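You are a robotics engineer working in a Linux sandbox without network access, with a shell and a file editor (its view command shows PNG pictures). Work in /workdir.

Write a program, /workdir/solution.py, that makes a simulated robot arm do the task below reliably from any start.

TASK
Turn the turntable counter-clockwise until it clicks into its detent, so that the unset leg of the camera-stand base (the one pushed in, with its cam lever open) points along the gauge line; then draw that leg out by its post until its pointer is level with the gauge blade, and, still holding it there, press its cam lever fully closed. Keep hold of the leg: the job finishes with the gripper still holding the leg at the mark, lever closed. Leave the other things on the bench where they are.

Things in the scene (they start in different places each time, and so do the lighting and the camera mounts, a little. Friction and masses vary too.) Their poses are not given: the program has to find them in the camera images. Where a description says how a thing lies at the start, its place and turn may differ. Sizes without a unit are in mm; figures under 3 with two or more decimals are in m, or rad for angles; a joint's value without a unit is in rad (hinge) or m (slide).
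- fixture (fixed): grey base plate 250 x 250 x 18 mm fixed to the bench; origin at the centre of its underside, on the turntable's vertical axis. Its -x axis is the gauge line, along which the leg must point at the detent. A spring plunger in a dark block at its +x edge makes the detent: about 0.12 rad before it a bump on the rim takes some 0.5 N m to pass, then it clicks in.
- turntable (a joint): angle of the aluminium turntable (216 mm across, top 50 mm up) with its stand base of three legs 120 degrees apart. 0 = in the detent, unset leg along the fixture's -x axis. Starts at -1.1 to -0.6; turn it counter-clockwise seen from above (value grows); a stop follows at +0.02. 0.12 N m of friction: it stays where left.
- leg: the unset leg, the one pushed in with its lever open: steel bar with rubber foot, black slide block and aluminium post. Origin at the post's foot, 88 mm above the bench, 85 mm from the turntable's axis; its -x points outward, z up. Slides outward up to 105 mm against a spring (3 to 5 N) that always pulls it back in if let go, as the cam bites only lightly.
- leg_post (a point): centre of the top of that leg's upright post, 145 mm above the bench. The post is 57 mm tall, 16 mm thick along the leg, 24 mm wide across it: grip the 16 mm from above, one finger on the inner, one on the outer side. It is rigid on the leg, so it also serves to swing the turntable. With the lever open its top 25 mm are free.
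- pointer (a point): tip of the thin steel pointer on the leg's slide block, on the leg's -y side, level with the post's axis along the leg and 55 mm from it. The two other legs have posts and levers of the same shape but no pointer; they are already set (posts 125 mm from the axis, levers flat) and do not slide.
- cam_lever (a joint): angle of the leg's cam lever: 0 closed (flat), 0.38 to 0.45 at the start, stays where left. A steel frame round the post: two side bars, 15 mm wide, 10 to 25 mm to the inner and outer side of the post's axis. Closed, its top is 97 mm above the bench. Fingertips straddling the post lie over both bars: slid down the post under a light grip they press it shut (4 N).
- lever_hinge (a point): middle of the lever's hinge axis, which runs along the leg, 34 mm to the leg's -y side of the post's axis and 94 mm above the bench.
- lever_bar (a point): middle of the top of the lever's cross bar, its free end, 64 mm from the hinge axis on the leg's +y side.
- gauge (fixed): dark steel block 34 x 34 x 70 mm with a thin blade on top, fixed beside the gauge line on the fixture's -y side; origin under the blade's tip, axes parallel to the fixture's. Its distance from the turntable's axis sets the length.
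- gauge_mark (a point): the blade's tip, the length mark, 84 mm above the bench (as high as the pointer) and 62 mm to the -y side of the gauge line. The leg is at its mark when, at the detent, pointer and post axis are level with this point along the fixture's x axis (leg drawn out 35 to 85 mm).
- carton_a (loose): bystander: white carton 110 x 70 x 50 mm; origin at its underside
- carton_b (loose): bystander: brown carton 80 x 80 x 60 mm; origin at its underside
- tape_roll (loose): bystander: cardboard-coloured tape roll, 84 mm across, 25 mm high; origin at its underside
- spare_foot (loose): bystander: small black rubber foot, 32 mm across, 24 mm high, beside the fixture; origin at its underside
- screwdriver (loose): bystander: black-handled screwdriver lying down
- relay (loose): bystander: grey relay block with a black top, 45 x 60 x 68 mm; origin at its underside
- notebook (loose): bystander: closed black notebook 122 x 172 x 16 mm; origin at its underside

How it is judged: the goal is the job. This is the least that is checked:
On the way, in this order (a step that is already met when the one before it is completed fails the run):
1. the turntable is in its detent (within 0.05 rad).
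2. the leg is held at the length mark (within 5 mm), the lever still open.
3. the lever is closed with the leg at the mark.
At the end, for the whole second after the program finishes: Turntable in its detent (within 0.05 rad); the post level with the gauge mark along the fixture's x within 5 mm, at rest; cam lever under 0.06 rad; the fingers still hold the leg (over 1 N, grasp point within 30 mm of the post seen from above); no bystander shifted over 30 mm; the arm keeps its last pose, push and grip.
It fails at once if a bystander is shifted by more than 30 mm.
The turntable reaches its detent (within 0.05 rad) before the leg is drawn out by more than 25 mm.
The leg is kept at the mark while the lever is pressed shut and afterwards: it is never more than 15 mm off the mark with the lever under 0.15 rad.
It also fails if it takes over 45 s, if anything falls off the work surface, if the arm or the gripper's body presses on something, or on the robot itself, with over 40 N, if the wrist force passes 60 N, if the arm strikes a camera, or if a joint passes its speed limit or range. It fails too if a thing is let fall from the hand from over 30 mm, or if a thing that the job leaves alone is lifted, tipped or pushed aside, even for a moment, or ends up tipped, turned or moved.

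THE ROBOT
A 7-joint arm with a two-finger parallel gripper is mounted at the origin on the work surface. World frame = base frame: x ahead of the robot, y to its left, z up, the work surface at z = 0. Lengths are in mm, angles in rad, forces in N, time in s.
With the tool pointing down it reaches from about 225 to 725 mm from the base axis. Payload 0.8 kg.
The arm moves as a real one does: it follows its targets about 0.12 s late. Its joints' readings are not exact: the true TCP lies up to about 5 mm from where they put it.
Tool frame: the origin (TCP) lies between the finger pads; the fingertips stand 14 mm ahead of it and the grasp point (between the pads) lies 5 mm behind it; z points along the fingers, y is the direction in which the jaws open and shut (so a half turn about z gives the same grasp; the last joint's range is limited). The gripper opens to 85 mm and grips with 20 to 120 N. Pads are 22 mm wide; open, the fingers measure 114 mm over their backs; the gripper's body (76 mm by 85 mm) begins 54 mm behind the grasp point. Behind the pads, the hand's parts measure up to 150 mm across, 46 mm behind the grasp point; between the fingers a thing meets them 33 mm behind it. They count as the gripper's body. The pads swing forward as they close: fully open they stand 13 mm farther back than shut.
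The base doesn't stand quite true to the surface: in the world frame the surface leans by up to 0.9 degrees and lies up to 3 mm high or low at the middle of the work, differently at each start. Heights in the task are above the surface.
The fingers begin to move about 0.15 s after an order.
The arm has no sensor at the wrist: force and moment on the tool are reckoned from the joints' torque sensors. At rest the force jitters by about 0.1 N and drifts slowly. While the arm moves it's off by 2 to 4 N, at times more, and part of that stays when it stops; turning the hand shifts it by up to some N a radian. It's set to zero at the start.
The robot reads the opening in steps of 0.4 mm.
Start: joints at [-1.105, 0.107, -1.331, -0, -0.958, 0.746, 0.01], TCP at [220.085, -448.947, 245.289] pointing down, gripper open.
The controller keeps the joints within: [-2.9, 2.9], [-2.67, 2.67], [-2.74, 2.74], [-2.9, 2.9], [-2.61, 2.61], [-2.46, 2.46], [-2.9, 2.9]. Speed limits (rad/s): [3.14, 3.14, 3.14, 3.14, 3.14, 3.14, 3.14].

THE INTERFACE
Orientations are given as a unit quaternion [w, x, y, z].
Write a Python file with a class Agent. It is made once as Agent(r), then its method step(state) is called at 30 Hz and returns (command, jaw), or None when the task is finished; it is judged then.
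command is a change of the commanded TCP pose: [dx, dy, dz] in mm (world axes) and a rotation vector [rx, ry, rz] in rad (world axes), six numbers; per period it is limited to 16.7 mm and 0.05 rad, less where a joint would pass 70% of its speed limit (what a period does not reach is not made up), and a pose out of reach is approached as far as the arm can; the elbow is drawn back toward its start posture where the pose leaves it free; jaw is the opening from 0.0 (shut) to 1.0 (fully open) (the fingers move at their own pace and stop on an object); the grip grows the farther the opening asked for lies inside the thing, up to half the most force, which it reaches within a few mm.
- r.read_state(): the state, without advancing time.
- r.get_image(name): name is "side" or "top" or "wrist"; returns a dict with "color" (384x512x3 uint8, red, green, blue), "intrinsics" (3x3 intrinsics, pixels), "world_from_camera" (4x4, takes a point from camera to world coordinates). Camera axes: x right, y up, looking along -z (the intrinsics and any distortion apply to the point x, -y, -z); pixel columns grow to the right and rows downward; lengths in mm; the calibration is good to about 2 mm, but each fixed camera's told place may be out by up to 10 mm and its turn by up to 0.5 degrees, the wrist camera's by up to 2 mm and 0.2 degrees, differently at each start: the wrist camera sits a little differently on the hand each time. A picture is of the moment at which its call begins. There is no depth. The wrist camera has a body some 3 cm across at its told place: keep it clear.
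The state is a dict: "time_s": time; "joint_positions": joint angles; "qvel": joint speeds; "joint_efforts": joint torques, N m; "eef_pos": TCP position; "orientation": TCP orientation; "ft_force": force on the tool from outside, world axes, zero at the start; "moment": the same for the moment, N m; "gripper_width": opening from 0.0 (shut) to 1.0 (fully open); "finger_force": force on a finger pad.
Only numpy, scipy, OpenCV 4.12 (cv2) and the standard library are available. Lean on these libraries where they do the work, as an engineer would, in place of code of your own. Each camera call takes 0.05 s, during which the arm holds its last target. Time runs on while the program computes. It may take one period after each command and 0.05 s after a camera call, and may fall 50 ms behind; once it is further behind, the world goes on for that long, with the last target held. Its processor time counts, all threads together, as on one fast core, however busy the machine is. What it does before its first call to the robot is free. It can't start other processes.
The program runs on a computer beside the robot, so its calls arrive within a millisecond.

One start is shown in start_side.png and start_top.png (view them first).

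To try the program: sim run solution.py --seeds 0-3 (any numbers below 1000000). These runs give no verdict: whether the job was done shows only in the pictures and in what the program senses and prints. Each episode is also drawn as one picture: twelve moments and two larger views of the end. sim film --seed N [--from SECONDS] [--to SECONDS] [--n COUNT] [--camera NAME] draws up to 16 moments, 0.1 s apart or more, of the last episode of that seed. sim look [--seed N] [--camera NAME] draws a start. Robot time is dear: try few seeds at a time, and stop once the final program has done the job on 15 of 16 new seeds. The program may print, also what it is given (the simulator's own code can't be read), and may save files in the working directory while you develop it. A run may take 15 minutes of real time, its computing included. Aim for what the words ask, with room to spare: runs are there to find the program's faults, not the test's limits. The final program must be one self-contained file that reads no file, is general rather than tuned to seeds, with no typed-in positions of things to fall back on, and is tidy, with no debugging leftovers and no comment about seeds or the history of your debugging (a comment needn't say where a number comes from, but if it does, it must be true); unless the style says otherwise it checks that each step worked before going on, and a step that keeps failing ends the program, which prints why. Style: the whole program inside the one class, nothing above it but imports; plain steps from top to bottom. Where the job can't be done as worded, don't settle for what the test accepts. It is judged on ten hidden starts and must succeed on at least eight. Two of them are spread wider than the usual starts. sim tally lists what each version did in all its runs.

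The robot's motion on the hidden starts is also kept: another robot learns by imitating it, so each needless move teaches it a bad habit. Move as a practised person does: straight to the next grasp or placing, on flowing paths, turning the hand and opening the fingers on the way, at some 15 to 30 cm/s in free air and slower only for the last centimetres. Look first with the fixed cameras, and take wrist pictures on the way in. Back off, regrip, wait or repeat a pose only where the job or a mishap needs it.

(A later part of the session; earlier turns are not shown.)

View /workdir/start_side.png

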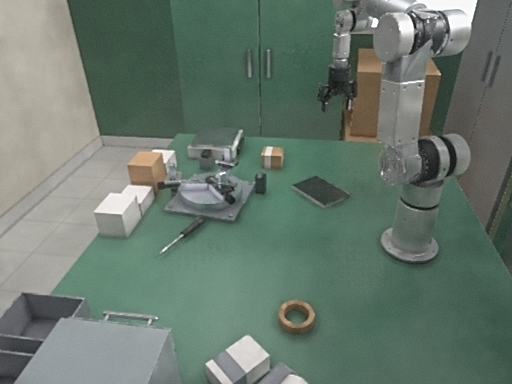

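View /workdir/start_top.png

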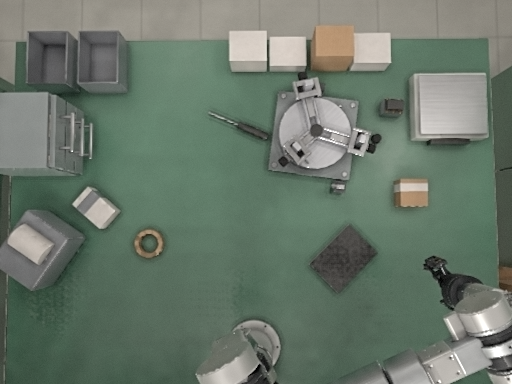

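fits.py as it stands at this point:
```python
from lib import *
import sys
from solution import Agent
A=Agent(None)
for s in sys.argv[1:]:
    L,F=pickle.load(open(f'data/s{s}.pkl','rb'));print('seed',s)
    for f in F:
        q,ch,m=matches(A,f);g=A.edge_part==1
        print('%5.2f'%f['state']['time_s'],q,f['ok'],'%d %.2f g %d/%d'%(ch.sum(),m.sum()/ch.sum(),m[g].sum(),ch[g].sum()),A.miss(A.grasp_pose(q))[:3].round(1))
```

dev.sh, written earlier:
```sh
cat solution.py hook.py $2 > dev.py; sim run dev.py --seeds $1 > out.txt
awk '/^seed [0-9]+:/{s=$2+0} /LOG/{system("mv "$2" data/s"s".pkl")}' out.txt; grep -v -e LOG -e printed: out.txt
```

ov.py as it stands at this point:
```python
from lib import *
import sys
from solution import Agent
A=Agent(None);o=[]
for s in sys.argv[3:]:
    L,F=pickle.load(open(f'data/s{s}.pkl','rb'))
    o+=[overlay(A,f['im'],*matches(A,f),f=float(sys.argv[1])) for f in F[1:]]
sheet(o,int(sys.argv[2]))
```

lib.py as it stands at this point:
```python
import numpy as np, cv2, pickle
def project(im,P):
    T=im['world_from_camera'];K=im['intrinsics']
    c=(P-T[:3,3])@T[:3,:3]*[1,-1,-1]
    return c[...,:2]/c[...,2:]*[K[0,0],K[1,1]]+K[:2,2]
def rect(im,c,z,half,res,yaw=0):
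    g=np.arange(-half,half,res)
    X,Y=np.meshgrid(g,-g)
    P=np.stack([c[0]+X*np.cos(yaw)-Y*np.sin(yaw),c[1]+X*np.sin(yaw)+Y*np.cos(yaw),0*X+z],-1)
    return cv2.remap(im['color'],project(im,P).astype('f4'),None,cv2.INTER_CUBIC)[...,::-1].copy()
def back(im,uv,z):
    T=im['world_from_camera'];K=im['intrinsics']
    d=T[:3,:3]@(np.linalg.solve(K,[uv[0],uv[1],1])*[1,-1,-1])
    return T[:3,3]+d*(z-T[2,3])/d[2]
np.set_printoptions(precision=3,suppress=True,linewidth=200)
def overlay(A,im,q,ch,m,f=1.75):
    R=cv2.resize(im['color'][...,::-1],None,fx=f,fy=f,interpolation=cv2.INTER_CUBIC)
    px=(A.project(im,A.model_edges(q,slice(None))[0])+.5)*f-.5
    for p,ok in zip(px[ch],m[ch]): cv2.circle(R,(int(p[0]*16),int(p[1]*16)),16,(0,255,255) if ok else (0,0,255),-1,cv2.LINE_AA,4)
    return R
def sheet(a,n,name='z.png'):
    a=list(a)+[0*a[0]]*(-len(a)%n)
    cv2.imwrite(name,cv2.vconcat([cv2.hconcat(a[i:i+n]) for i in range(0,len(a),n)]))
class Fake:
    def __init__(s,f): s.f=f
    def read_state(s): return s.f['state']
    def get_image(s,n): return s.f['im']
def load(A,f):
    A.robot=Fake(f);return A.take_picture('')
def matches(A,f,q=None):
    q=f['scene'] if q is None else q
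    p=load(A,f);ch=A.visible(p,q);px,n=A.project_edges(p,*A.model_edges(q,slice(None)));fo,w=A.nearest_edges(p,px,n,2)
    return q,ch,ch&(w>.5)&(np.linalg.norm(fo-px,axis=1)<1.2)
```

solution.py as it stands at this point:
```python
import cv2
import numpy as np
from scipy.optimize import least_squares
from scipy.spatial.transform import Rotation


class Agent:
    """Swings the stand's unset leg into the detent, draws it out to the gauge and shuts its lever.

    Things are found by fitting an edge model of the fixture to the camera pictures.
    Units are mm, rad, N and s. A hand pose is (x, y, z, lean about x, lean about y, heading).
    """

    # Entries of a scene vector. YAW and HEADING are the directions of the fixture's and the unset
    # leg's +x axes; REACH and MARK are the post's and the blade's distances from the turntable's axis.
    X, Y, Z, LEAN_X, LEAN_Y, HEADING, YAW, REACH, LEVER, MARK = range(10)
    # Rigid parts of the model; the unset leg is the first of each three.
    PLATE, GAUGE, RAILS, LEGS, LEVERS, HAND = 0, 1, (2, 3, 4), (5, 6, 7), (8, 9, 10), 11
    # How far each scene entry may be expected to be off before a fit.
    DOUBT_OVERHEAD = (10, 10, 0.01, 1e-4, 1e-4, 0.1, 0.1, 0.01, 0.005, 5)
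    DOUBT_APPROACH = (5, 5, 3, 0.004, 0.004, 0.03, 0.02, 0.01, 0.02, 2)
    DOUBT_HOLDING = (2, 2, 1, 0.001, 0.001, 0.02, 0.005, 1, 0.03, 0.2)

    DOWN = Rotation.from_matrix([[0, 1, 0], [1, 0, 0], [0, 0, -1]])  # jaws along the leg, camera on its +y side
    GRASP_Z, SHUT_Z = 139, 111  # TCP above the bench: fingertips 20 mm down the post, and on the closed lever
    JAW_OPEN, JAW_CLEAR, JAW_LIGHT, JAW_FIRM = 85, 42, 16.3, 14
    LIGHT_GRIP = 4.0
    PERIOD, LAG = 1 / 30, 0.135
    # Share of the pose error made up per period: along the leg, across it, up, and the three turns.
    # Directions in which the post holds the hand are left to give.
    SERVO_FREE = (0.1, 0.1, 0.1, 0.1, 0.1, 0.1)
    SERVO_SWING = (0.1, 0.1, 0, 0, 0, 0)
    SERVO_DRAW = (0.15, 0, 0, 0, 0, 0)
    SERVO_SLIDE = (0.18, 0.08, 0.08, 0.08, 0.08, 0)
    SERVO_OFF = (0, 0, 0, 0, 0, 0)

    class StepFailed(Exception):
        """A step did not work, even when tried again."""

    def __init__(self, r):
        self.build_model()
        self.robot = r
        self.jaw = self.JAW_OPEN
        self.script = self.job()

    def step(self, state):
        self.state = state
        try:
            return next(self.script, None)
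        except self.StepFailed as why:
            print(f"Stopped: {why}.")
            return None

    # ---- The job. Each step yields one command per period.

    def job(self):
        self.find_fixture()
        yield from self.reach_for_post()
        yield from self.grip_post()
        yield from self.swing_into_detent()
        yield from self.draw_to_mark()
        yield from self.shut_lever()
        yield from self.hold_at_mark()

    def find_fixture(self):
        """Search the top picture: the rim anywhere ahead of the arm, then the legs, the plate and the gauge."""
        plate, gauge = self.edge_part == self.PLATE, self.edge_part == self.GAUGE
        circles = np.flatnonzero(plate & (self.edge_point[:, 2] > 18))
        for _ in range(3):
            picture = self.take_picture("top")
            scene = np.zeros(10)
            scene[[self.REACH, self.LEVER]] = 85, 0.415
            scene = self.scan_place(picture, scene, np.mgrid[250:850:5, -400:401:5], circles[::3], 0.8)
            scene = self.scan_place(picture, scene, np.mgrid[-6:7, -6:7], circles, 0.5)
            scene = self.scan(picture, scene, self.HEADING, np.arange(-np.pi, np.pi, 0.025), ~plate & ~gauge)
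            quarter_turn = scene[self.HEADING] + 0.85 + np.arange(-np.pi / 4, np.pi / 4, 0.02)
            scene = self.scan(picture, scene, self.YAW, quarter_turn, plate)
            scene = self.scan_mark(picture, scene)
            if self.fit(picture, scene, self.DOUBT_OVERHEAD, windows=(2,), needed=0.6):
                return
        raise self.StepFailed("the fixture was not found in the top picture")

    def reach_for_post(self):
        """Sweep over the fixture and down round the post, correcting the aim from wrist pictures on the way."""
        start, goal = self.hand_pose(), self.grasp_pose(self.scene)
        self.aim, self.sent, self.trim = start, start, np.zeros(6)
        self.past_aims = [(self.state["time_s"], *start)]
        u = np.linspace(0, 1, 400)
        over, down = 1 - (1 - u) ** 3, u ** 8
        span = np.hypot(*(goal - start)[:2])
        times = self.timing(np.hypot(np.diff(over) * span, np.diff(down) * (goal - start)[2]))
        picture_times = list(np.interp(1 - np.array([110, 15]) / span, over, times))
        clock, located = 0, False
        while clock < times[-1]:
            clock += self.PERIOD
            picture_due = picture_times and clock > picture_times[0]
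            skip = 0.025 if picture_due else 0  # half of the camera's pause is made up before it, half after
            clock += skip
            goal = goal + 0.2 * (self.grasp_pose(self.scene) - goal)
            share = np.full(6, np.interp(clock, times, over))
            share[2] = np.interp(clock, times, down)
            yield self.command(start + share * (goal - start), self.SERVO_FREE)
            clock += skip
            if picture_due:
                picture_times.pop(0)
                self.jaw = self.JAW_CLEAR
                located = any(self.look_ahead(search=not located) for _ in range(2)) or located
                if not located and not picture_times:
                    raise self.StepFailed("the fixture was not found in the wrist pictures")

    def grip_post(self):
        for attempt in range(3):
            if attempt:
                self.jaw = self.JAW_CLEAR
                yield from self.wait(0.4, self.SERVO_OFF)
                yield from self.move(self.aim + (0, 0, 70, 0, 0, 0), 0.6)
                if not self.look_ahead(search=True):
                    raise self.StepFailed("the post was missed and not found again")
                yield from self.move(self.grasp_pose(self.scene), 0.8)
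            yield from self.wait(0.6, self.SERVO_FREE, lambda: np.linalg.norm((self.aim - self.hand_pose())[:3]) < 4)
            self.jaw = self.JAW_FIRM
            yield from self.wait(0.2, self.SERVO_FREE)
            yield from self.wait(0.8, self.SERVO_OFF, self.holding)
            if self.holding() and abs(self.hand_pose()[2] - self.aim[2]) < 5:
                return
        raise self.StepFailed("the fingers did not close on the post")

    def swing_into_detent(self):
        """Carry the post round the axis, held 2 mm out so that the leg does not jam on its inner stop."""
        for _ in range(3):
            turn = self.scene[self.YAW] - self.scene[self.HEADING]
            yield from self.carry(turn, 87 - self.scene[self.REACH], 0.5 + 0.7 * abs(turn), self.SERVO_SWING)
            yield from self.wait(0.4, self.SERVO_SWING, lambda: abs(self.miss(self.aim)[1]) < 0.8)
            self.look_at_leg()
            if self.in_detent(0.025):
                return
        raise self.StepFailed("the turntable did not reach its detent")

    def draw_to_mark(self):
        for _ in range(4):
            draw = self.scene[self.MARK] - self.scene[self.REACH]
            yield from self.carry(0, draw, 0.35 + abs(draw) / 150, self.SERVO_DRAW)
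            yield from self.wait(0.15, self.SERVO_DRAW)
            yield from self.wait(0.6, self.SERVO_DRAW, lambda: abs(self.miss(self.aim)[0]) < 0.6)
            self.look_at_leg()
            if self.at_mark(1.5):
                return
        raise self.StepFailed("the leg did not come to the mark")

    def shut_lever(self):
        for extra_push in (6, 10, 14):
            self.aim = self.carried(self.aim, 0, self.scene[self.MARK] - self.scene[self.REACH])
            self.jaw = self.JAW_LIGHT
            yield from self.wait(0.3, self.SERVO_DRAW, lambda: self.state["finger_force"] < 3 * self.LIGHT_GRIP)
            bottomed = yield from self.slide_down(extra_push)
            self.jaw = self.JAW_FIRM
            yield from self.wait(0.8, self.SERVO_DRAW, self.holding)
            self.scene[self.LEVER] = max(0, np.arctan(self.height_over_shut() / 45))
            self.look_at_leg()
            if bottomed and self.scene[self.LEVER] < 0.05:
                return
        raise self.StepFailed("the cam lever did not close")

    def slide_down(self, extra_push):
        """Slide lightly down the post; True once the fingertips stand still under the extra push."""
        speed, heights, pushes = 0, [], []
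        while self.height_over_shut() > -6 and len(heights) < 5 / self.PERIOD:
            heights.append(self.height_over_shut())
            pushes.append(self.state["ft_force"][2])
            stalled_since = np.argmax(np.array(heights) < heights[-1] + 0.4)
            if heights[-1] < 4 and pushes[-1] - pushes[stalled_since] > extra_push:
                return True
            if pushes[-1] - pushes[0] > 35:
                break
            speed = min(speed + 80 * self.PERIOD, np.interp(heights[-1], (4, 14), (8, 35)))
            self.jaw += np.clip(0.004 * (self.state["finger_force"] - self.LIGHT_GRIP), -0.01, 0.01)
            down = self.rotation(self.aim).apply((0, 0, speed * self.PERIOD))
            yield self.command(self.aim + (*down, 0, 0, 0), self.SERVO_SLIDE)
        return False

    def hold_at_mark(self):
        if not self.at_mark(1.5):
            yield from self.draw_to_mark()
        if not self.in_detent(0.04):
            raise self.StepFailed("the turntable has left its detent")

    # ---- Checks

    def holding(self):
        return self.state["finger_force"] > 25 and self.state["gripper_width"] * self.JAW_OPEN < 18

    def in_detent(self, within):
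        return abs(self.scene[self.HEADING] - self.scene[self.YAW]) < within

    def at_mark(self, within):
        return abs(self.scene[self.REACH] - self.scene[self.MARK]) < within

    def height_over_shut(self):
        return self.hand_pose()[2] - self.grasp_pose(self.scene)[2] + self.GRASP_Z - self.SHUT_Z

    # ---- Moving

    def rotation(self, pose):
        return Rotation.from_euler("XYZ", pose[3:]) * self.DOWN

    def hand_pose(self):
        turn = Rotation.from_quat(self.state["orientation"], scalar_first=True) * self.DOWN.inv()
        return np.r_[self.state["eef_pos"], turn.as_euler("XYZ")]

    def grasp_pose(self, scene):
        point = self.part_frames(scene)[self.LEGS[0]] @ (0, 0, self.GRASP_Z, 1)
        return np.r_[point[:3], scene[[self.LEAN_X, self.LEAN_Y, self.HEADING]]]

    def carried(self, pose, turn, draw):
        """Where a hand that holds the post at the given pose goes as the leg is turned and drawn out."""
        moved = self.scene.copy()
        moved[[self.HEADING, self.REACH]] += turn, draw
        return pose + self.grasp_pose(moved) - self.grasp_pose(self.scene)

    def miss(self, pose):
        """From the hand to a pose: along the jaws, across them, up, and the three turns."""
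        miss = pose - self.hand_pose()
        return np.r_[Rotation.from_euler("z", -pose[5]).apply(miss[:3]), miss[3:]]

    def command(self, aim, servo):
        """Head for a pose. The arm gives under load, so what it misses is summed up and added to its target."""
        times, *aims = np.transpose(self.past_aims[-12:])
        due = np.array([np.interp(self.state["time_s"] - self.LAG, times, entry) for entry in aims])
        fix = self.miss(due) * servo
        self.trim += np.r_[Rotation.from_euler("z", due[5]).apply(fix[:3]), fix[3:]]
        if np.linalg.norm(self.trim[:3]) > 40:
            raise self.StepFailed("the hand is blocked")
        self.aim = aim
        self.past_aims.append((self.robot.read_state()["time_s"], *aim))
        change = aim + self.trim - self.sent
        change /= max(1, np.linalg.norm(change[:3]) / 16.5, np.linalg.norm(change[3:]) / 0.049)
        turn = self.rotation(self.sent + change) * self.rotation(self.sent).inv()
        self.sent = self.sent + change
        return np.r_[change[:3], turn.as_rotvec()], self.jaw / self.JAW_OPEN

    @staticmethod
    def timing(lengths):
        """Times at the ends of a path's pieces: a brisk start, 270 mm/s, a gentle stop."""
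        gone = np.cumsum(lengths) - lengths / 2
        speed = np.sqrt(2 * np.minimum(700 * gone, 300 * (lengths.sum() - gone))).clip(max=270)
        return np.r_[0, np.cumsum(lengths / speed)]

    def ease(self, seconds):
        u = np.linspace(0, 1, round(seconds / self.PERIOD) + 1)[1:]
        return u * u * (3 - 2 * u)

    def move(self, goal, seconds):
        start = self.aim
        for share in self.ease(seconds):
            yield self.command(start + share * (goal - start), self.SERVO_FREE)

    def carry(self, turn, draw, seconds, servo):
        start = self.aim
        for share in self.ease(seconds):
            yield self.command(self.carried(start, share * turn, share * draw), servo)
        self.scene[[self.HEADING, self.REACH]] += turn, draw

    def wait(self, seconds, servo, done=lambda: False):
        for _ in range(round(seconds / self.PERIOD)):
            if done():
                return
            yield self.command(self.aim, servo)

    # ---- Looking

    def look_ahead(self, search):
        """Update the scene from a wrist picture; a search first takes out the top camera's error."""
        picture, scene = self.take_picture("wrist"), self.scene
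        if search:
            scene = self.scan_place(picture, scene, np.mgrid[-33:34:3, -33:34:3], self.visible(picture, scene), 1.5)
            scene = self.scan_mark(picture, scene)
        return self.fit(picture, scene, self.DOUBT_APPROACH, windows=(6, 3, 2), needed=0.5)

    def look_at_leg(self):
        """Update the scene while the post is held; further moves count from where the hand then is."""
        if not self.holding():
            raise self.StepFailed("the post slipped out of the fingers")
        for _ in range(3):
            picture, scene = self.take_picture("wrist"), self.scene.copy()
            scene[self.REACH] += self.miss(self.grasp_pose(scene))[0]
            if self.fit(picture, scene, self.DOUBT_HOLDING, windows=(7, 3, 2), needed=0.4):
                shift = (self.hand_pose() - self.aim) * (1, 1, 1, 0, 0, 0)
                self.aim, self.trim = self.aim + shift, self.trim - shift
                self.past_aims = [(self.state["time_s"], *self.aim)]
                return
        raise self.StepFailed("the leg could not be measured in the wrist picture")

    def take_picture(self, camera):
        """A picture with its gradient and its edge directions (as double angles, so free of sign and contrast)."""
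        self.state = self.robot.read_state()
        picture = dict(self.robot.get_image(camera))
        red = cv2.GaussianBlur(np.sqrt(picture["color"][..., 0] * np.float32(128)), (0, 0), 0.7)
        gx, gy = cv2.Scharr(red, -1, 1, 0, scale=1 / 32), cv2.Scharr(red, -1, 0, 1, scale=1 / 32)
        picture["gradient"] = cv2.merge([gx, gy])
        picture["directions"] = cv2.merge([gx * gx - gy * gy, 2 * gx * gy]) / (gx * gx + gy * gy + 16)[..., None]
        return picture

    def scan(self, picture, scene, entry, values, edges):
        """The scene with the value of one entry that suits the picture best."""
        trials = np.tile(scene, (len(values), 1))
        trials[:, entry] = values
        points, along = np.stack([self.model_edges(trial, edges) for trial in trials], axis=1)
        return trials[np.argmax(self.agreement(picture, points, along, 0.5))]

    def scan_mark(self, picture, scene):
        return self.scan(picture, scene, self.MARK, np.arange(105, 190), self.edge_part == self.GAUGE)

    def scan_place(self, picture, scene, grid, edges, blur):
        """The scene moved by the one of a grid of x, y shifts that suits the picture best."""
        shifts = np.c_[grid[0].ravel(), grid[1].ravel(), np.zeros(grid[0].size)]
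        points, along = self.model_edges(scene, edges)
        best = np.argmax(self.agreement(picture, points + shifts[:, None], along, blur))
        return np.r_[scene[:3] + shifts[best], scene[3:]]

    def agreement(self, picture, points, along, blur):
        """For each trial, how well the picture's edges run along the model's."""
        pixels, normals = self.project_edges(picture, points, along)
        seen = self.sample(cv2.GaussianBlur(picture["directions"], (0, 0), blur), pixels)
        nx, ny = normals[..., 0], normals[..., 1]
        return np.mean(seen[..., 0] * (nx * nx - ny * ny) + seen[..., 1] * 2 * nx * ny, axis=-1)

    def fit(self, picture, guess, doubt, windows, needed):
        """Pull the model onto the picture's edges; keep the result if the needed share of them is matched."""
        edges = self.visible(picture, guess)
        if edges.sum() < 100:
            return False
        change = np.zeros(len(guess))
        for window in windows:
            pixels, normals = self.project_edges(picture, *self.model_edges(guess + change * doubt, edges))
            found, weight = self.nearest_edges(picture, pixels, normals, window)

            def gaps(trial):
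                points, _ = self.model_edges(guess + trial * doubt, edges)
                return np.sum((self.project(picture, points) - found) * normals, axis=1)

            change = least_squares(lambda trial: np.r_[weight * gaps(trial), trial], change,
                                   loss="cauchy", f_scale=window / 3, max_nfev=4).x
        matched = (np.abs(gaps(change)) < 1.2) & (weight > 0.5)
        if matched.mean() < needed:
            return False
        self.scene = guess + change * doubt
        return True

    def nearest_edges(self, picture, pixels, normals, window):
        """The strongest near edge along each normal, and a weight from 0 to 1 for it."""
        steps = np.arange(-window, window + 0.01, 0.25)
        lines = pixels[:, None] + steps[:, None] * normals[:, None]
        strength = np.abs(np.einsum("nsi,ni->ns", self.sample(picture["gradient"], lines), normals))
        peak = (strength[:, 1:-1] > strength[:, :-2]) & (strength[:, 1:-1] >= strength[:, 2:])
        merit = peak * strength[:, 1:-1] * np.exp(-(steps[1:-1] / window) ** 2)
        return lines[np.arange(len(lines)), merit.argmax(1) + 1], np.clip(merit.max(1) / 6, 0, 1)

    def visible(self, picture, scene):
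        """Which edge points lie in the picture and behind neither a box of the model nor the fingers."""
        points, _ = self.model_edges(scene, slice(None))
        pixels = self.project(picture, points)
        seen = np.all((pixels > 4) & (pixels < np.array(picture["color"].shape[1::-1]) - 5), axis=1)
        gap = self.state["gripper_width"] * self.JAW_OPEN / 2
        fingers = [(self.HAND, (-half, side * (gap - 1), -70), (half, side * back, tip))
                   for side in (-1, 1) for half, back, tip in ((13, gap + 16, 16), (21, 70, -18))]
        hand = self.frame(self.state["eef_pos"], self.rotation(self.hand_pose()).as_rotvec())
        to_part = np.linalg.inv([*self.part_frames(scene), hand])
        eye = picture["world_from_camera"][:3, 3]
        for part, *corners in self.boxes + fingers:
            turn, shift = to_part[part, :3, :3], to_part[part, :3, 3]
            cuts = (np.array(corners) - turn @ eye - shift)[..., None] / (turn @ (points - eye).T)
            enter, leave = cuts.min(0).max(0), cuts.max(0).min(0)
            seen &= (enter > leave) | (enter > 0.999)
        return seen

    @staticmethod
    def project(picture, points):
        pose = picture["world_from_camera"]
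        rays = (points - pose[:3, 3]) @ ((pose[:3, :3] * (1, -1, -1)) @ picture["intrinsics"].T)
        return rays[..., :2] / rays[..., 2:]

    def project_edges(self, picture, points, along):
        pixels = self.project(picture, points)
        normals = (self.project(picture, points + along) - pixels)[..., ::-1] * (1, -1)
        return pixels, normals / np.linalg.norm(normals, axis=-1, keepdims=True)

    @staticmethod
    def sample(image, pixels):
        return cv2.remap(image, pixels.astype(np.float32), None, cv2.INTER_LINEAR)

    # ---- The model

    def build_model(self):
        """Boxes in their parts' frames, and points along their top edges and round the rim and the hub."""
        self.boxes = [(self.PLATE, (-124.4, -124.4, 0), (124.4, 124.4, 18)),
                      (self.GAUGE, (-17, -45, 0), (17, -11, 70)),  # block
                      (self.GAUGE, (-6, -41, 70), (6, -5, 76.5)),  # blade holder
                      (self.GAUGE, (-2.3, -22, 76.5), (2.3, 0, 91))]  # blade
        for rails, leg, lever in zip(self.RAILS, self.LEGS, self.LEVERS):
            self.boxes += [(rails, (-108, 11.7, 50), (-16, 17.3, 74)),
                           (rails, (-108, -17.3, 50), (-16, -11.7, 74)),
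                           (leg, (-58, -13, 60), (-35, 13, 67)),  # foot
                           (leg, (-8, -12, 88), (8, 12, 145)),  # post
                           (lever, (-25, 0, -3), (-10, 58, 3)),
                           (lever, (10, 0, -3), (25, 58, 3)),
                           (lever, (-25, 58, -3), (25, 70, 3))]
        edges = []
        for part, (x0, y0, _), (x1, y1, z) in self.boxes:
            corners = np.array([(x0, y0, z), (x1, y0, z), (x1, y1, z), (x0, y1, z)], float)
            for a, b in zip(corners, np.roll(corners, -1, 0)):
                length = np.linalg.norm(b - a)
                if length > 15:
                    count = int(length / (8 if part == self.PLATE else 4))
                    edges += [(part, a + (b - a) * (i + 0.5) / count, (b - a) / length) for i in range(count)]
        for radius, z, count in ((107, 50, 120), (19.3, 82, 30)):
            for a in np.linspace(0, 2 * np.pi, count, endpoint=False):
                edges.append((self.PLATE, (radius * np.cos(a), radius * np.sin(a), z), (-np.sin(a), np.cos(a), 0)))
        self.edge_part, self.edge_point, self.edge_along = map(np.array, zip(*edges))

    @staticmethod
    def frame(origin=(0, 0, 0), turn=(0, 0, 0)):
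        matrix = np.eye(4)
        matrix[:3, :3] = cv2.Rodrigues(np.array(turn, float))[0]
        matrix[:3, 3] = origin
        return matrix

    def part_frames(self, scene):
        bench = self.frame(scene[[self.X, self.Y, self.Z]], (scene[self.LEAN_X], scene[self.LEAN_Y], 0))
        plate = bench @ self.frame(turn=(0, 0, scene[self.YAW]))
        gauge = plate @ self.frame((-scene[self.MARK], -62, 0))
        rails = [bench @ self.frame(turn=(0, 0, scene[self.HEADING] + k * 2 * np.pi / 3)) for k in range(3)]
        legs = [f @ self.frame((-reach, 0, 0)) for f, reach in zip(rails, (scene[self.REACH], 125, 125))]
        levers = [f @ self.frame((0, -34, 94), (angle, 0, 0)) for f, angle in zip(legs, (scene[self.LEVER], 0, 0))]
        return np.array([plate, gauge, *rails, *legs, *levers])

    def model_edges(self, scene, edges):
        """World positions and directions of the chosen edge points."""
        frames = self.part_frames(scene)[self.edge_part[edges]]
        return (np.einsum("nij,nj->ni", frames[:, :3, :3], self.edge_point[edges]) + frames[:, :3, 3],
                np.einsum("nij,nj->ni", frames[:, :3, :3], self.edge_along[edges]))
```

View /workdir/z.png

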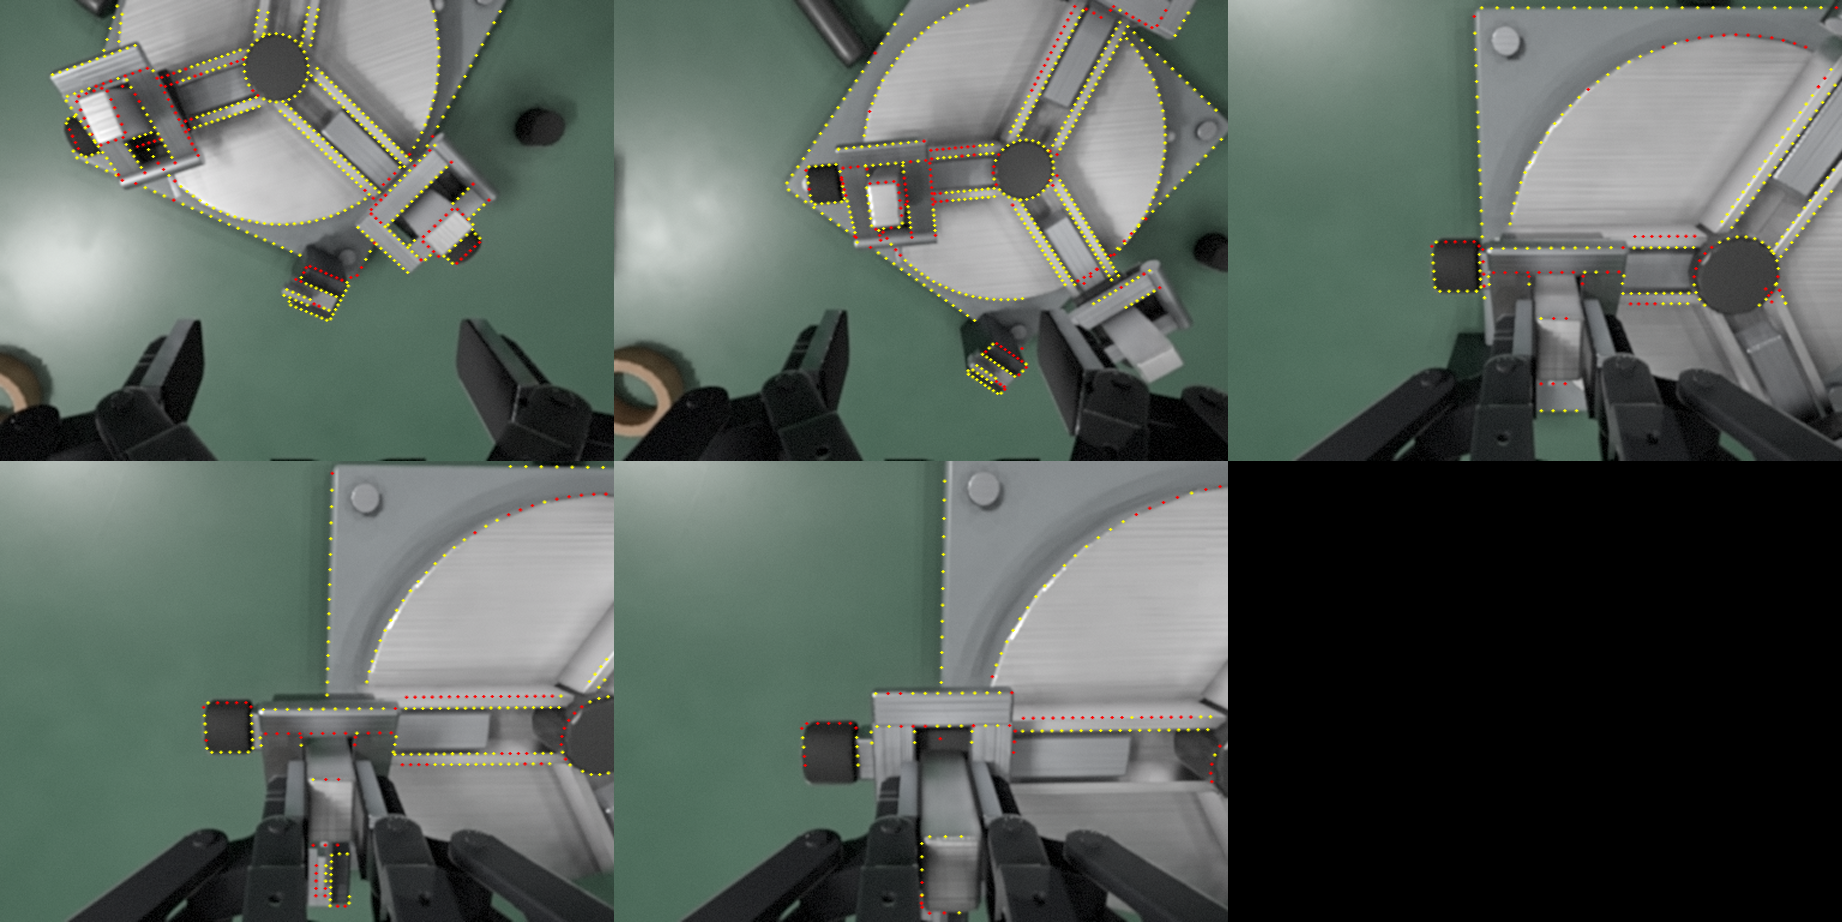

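```bash
cd /workdir; cat > ed.py <<'E'
def edit(*pairs):
    s=open('solution.py').read()
    for a,b in pairs:
        assert s.count(a)==1,(s.count(a),a)
        s=s.replace(a,b)
    open('solution.py','w').write(s)
def between(a,b):
    s=open('solution.py').read();i=s.index(a);return s[i:s.index(b,i)]
E
cat > e1.py <<'E'
from ed import *
edit((between('    def scan_mark','    def agreement'),'''    def scan_mark(self, picture, scene):
        """The scene with the gauge at the distance that suits the picture best."""
        marks = np.arange(105, 190)
        shifts = np.outer(scene[self.MARK] - marks, self.part_frames(scene)[self.PLATE, :3, 0])
        points, along = self.model_edges(scene, self.edge_part == self.GAUGE)
        best = np.argmax(self.agreement(picture, points + shifts[:, None], along, 0.5))
        return np.r_[scene[:self.MARK], marks[best]]

    def scan_place(self, picture, scene, grid, edges, blur):
        """The scene moved by the one of a grid of x, y shifts that suits the picture best."""
        shifts = np.c_[grid[0].ravel(), grid[1].ravel(), np.zeros(grid[0].size)]
        points, along = self.model_edges(scene, np.flatnonzero(edges)[::3])
        best = np.argmax(self.agreement(picture, points + shifts[:, None], along, blur))
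        return np.r_[scene[:3] + shifts[best], scene[3:]]

'''),
('np.flatnonzero(plate & (self.edge_point[:, 2] > 18))','plate & (self.edge_point[:, 2] > 18)'),('circles[::3]','circles'),
(between('        if edges.sum() < 100','        if matched.mean'),'''        if edges.sum() < 50:
            return False
        change = np.zeros(len(guess))
        nudges = np.vstack([change, np.diag(doubt) / 100])
        views = np.array([self.project(picture, self.model_edges(guess + nudge, edges)[0]) for nudge in nudges])
        flow = (views[1:] - views[0]) * 100
        for window in windows:
            pixels, normals = self.project_edges(picture, *self.model_edges(guess + change * doubt, edges))
            gaps, weight = self.nearest_edges(picture, pixels, normals, window)
            slopes = np.einsum("kni,ni->nk", flow, normals)
            gaps += slopes @ change
            system, wanted = np.vstack([weight[:, None] * slopes, np.eye(len(guess))]), np.r_[weight * gaps, 0 * guess]
            change = least_squares(lambda trial: system @ trial - wanted, change, lambda _: system,
                                   loss="cauchy", f_scale=window / 3, max_nfev=8).x
        matched = (np.abs(slopes @ change - gaps) < 1.2) & (weight > 0.5)
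'''),
('"""The strongest near edge along each normal,','"""How far along each normal the strongest near edge lies,'),
('lines[np.arange(len(lines)), merit.argmax(1) + 1]','steps[merit.argmax(1) + 1]'),
('        self.build_model()\n','        cv2.setNumThreads(1)\n        self.build_model()\n'),
('u ** 8','u ** 3'),
('''            yield from self.wait(0.6, self.SERVO_DRAW, lambda: abs(self.miss(self.aim)[0]) < 0.6)
''',''),
('''            self.jaw = self.JAW_FIRM
            yield from self.wait(0.8, self.SERVO_DRAW, self.holding)
''','''            self.jaw = self.JAW_FIRM
            self.aim[2] = self.hand_pose()[2] + 1  # ease the push off while the grip firms
            yield from self.wait(0.8, self.SERVO_DRAW, self.holding)
'''),
('speed + 80 * self.PERIOD','speed + 200 * self.PERIOD'),
)
E
python3 e1.py; sed -i 's/np.linalg.norm(fo-px,axis=1)/abs(fo)/' lib.py
cat > margins.py <<'E'
from lib import *
import sys,time,glob
from solution import Agent
from scipy.ndimage import maximum_filter
class B(Agent):
    def agreement(s,*a):
        sc=Agent.agreement(s,*a);n=len(sc)
        g=sc.reshape({19320:(120,161),529:(23,23)}.get(n,(n,)))
        if n!=169:
            p=np.sort(g[g==maximum_filter(g,7)])[::-1];print('%.2f/%.2f'%(p[0],p[1]),end='  ')
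        return sc
A=B(None)
for s in sys.argv[1:]:
    if s[0]=='p': d=pickle.load(open(f'data/p0_{s[1:]}.pkl','rb'));F=[dict(im=d['top'],state=d['state'])]
    else: F=pickle.load(open(f'data/s{s}.pkl','rb'))[1]
    print('%4s'%s,end=' ');A.robot=Fake(F[0]);t=time.process_time();A.find_fixture();print('mark %.1f t %.2f'%(A.scene[9],time.process_time()-t),end=' | ')
    if len(F)>1: A.robot=Fake(F[1]);t=time.process_time();A.look_ahead(True);print('mark %.1f t %.3f'%(A.scene[9],time.process_time()-t),end='')
    print()
E
python3 margins.py p{0..11} 0; bash dev.sh 1-4; python3 fits.py 1 2 3 4;  python3 margins.py 1 2 3 4; python3 ov.py .75 5 1 2 3 4
```

View /workdir/z.png

```text
  p0 0.46/0.17  0.36/0.23  0.60/0.36  0.42/0.26  mark 130.0 t 0.31 | 
  p1 0.49/0.17  0.37/0.20  0.57/0.34  0.39/0.33  mark 165.5 t 0.20 | 
  p2 0.51/0.17  0.33/0.17  0.57/0.35  0.31/0.23  mark 153.6 t 0.19 | 
  p3 0.47/0.18  0.35/0.22  0.59/0.35  0.44/0.31  mark 141.4 t 0.21 | 
  p4 0.58/0.20  0.30/0.16  0.65/0.41  0.39/0.32  mark 137.6 t 0.19 | 
  p5 0.51/0.16  0.35/0.22  0.55/0.34  0.41/0.25  mark 166.6 t 0.20 | 
  p6 0.50/0.16  0.31/0.17  0.57/0.37  0.37/0.33  mark 120.3 t 0.21 | 
  p7 0.54/0.19  0.34/0.19  0.60/0.39  0.44/0.43  mark 144.3 t 0.19 | 
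  p8 0.59/0.15  0.37/0.19  0.64/0.43  0.42/0.34  mark 126.6 t 0.23 | 
  p9 0.52/0.18  0.35/0.22  0.60/0.38  0.34/0.25  mark 143.6 t 0.19 | 
 p10 0.51/0.16  0.33/0.19  0.59/0.33  0.47/0.30  mark 133.9 t 0.20 | 
 p11 0.62/0.18  0.31/0.14  0.65/0.41  0.32/0.30  mark 162.4 t 0.22 | 
   0 0.46/0.17  0.36/0.23  0.60/0.36  0.42/0.26  mark 130.0 t 0.21 | 0.34/0.08  0.43/0.28  mark 128.5 t 0.031
seed 1: ran (9.1 s, 0.13 s of it while the program computed)
  peaks (forces smoothed over 0.04 s; joint_speed as a share of its limit): {'wrist_N': 17.18, 'joint_speed': 0.42}
seed 2: ran (9.43 s, 0.2 s of it while the program computed)
  peaks (forces smoothed over 0.04 s; joint_speed as a share of its limit): {'wrist_N': 20.05, 'joint_speed': 0.43}
seed 3: ran (8.66 s, 0.23 s of it while the program computed)
  peaks (forces smoothed over 0.04 s; joint_speed as a share of its limit): {'wrist_N': 18.03, 'joint_speed': 0.41}
seed 4: ran (9.03 s, 0.23 s of it while the program computed)
  peaks (forces smoothed over 0.04 s; joint_speed as a share of its limit): {'wrist_N': 15.63, 'joint_speed': 0.37}
seed 1 drawn, picture: /workdir/pics/film_19_1.png
seed 2 drawn, picture: /workdir/pics/film_19_2.png
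seed 3 drawn, picture: /workdir/pics/film_19_3.png
seed 4 drawn, picture: /workdir/pics/film_19_4.png
4 run
seed 1
 0.00 [616.483  49.297  -0.      0.      0.     -0.466   0.358  85.      0.415 153.618] True 854 0.81 g 32/57 [  49.4  619.7 -100.4]
 2.25 [620.522  38.884  -5.934  -0.003   0.022  -0.458   0.368  85.      0.411 154.247] True 345 0.77 g 41/57 [ 22.8 127.1 -98. ]
 2.67 [621.347  37.748  -5.427   0.001   0.018  -0.457   0.366  85.      0.369 153.237] True 537 0.81 g 30/34 [  5.8  22.9 -74.7]
 4.82 [621.455  36.489  -5.414  -0.005   0.018   0.356   0.366  87.834   0.362 153.237] True 258 0.73 g 0/0 [-0.6 -0.3  0.5]
 5.80 [620.857  37.262  -5.362  -0.005   0.019   0.37    0.366 154.188   0.363 154.036] True 224 0.65 g 18/29 [-0.6 -0.1  0.7]
 7.75 [620.872  37.011  -5.551  -0.005   0.019   0.386   0.367 153.486  -0.009 154.038] True 125 0.64 g 0/0 [-0.5 -3.5 28.4]
seed 2
 0.00 [643.732  24.732   0.      0.     -0.     -1.293  -0.326  85.      0.415 141.418] True 837 0.82 g 44/57 [-419.2  537.7 -100.4]
 2.55 [630.527  24.959  -3.706   0.008   0.     -1.28   -0.319  85.      0.382 139.059] True 574 0.72 g 39/51 [-82.   90.4 -95.1]
 2.93 [631.292  24.412  -3.47    0.012  -0.002  -1.278  -0.319  85.      0.392 139.362] True 572 0.72 g 31/37 [-18.9  21.4 -75.3]
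 5.25 [632.123  23.835  -3.161   0.012  -0.001  -0.318  -0.318  87.653   0.4   139.362] True 261 0.73 g 0/0 [ 0.8 -0.9 -0.2]
 6.13 [631.541  24.115  -2.325   0.012  -0.002  -0.311  -0.321 139.544   0.407 139.411] True 240 0.72 g 17/27 [ 0.9 -0.2  0.5]
 8.08 [631.321  23.947  -2.563   0.012  -0.002  -0.307  -0.317 138.679   0.003 139.412] True 136 0.68 g 0/0 [ 0.7 -2.9 27.9]
seed 3
 0.00 [580.331   3.271   0.     -0.     -0.     -0.667   0.064  85.      0.416 165.481] True 862 0.83 g 44/58 [-77.  575.4 -96.1]
 2.21 [577.564  11.316  -3.839   0.     -0.002  -0.66    0.071  85.      0.415 164.261] True 423 0.79 g 42/52 [-23.1 132.1 -93.7]
 2.59 [578.578  11.254  -3.655   0.007  -0.009  -0.659   0.072  85.      0.414 164.449] True 554 0.80 g 35/46 [ -4.6  29.4 -75. ]
 4.71 [578.289  11.489  -3.334   0.007  -0.009   0.074   0.072  85.849   0.411 164.449] True 266 0.67 g 0/0 [-0.2 -0.5  0.4]
 5.76 [578.296  11.771  -3.903   0.007  -0.009   0.087   0.071 164.473   0.373 165.118] True 214 0.79 g 24/30 [ 0.7 -0.4 -0. ]
 7.31 [578.149  11.694  -4.192   0.007  -0.009   0.091   0.074 165.234  -0.007 165.199] True 128 0.68 g 3/4 [ 0.5 -0.7 27.8]
seed 4
 0.00 [657.762   1.849  -0.     -0.      0.     -1.006  -0.348  85.      0.415 137.589] True 850 0.80 g 44/57 [-229.9  610.4 -101.3]
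 2.45 [663.552   4.743  -3.932  -0.      0.021  -0.995  -0.328  85.      0.421 138.716] True 431 0.72 g 37/52 [-44.4 137.1 -96.9]
 2.87 [664.491   3.918  -4.292  -0.001   0.014  -0.992  -0.324  85.      0.422 138.738] True 557 0.76 g 27/47 [ -8.8  28.7 -75.4]
 4.98 [664.384   4.509  -3.943  -0.      0.013  -0.316  -0.324  85.597   0.433 138.738] True 274 0.58 g 0/0 [-0.  -0.8 -0.2]
 5.87 [664.643   4.969  -4.144  -0.      0.014  -0.304  -0.317 139.367   0.415 140.49 ] True 241 0.60 g 20/31 [ 0.3 -0.9 -0.3]
 7.68 [664.456   4.893  -4.157  -0.      0.014  -0.305  -0.317 139.516   0.007 140.468] True 140 0.66 g 2/3 [ 0.8 -1.7 26.3]
   1 0.51/0.17  0.33/0.17  0.57/0.35  0.31/0.23  mark 153.6 t 0.22 | 0.30/0.06  0.45/0.30  mark 154.2 t 0.027
   2 0.47/0.18  0.35/0.22  0.59/0.35  0.44/0.31  mark 141.4 t 0.22 | 0.35/0.09  0.47/0.35  mark 139.1 t 0.031
   3 0.49/0.17  0.37/0.20  0.57/0.34  0.39/0.33  mark 165.5 t 0.21 | 0.41/0.09  0.45/0.28  mark 164.3 t 0.027
   4 0.58/0.20  0.30/0.16  0.65/0.41  0.39/0.32  mark 137.6 t 0.20 | 0.31/0.13  0.41/0.29  mark 138.7 t 0.028
```

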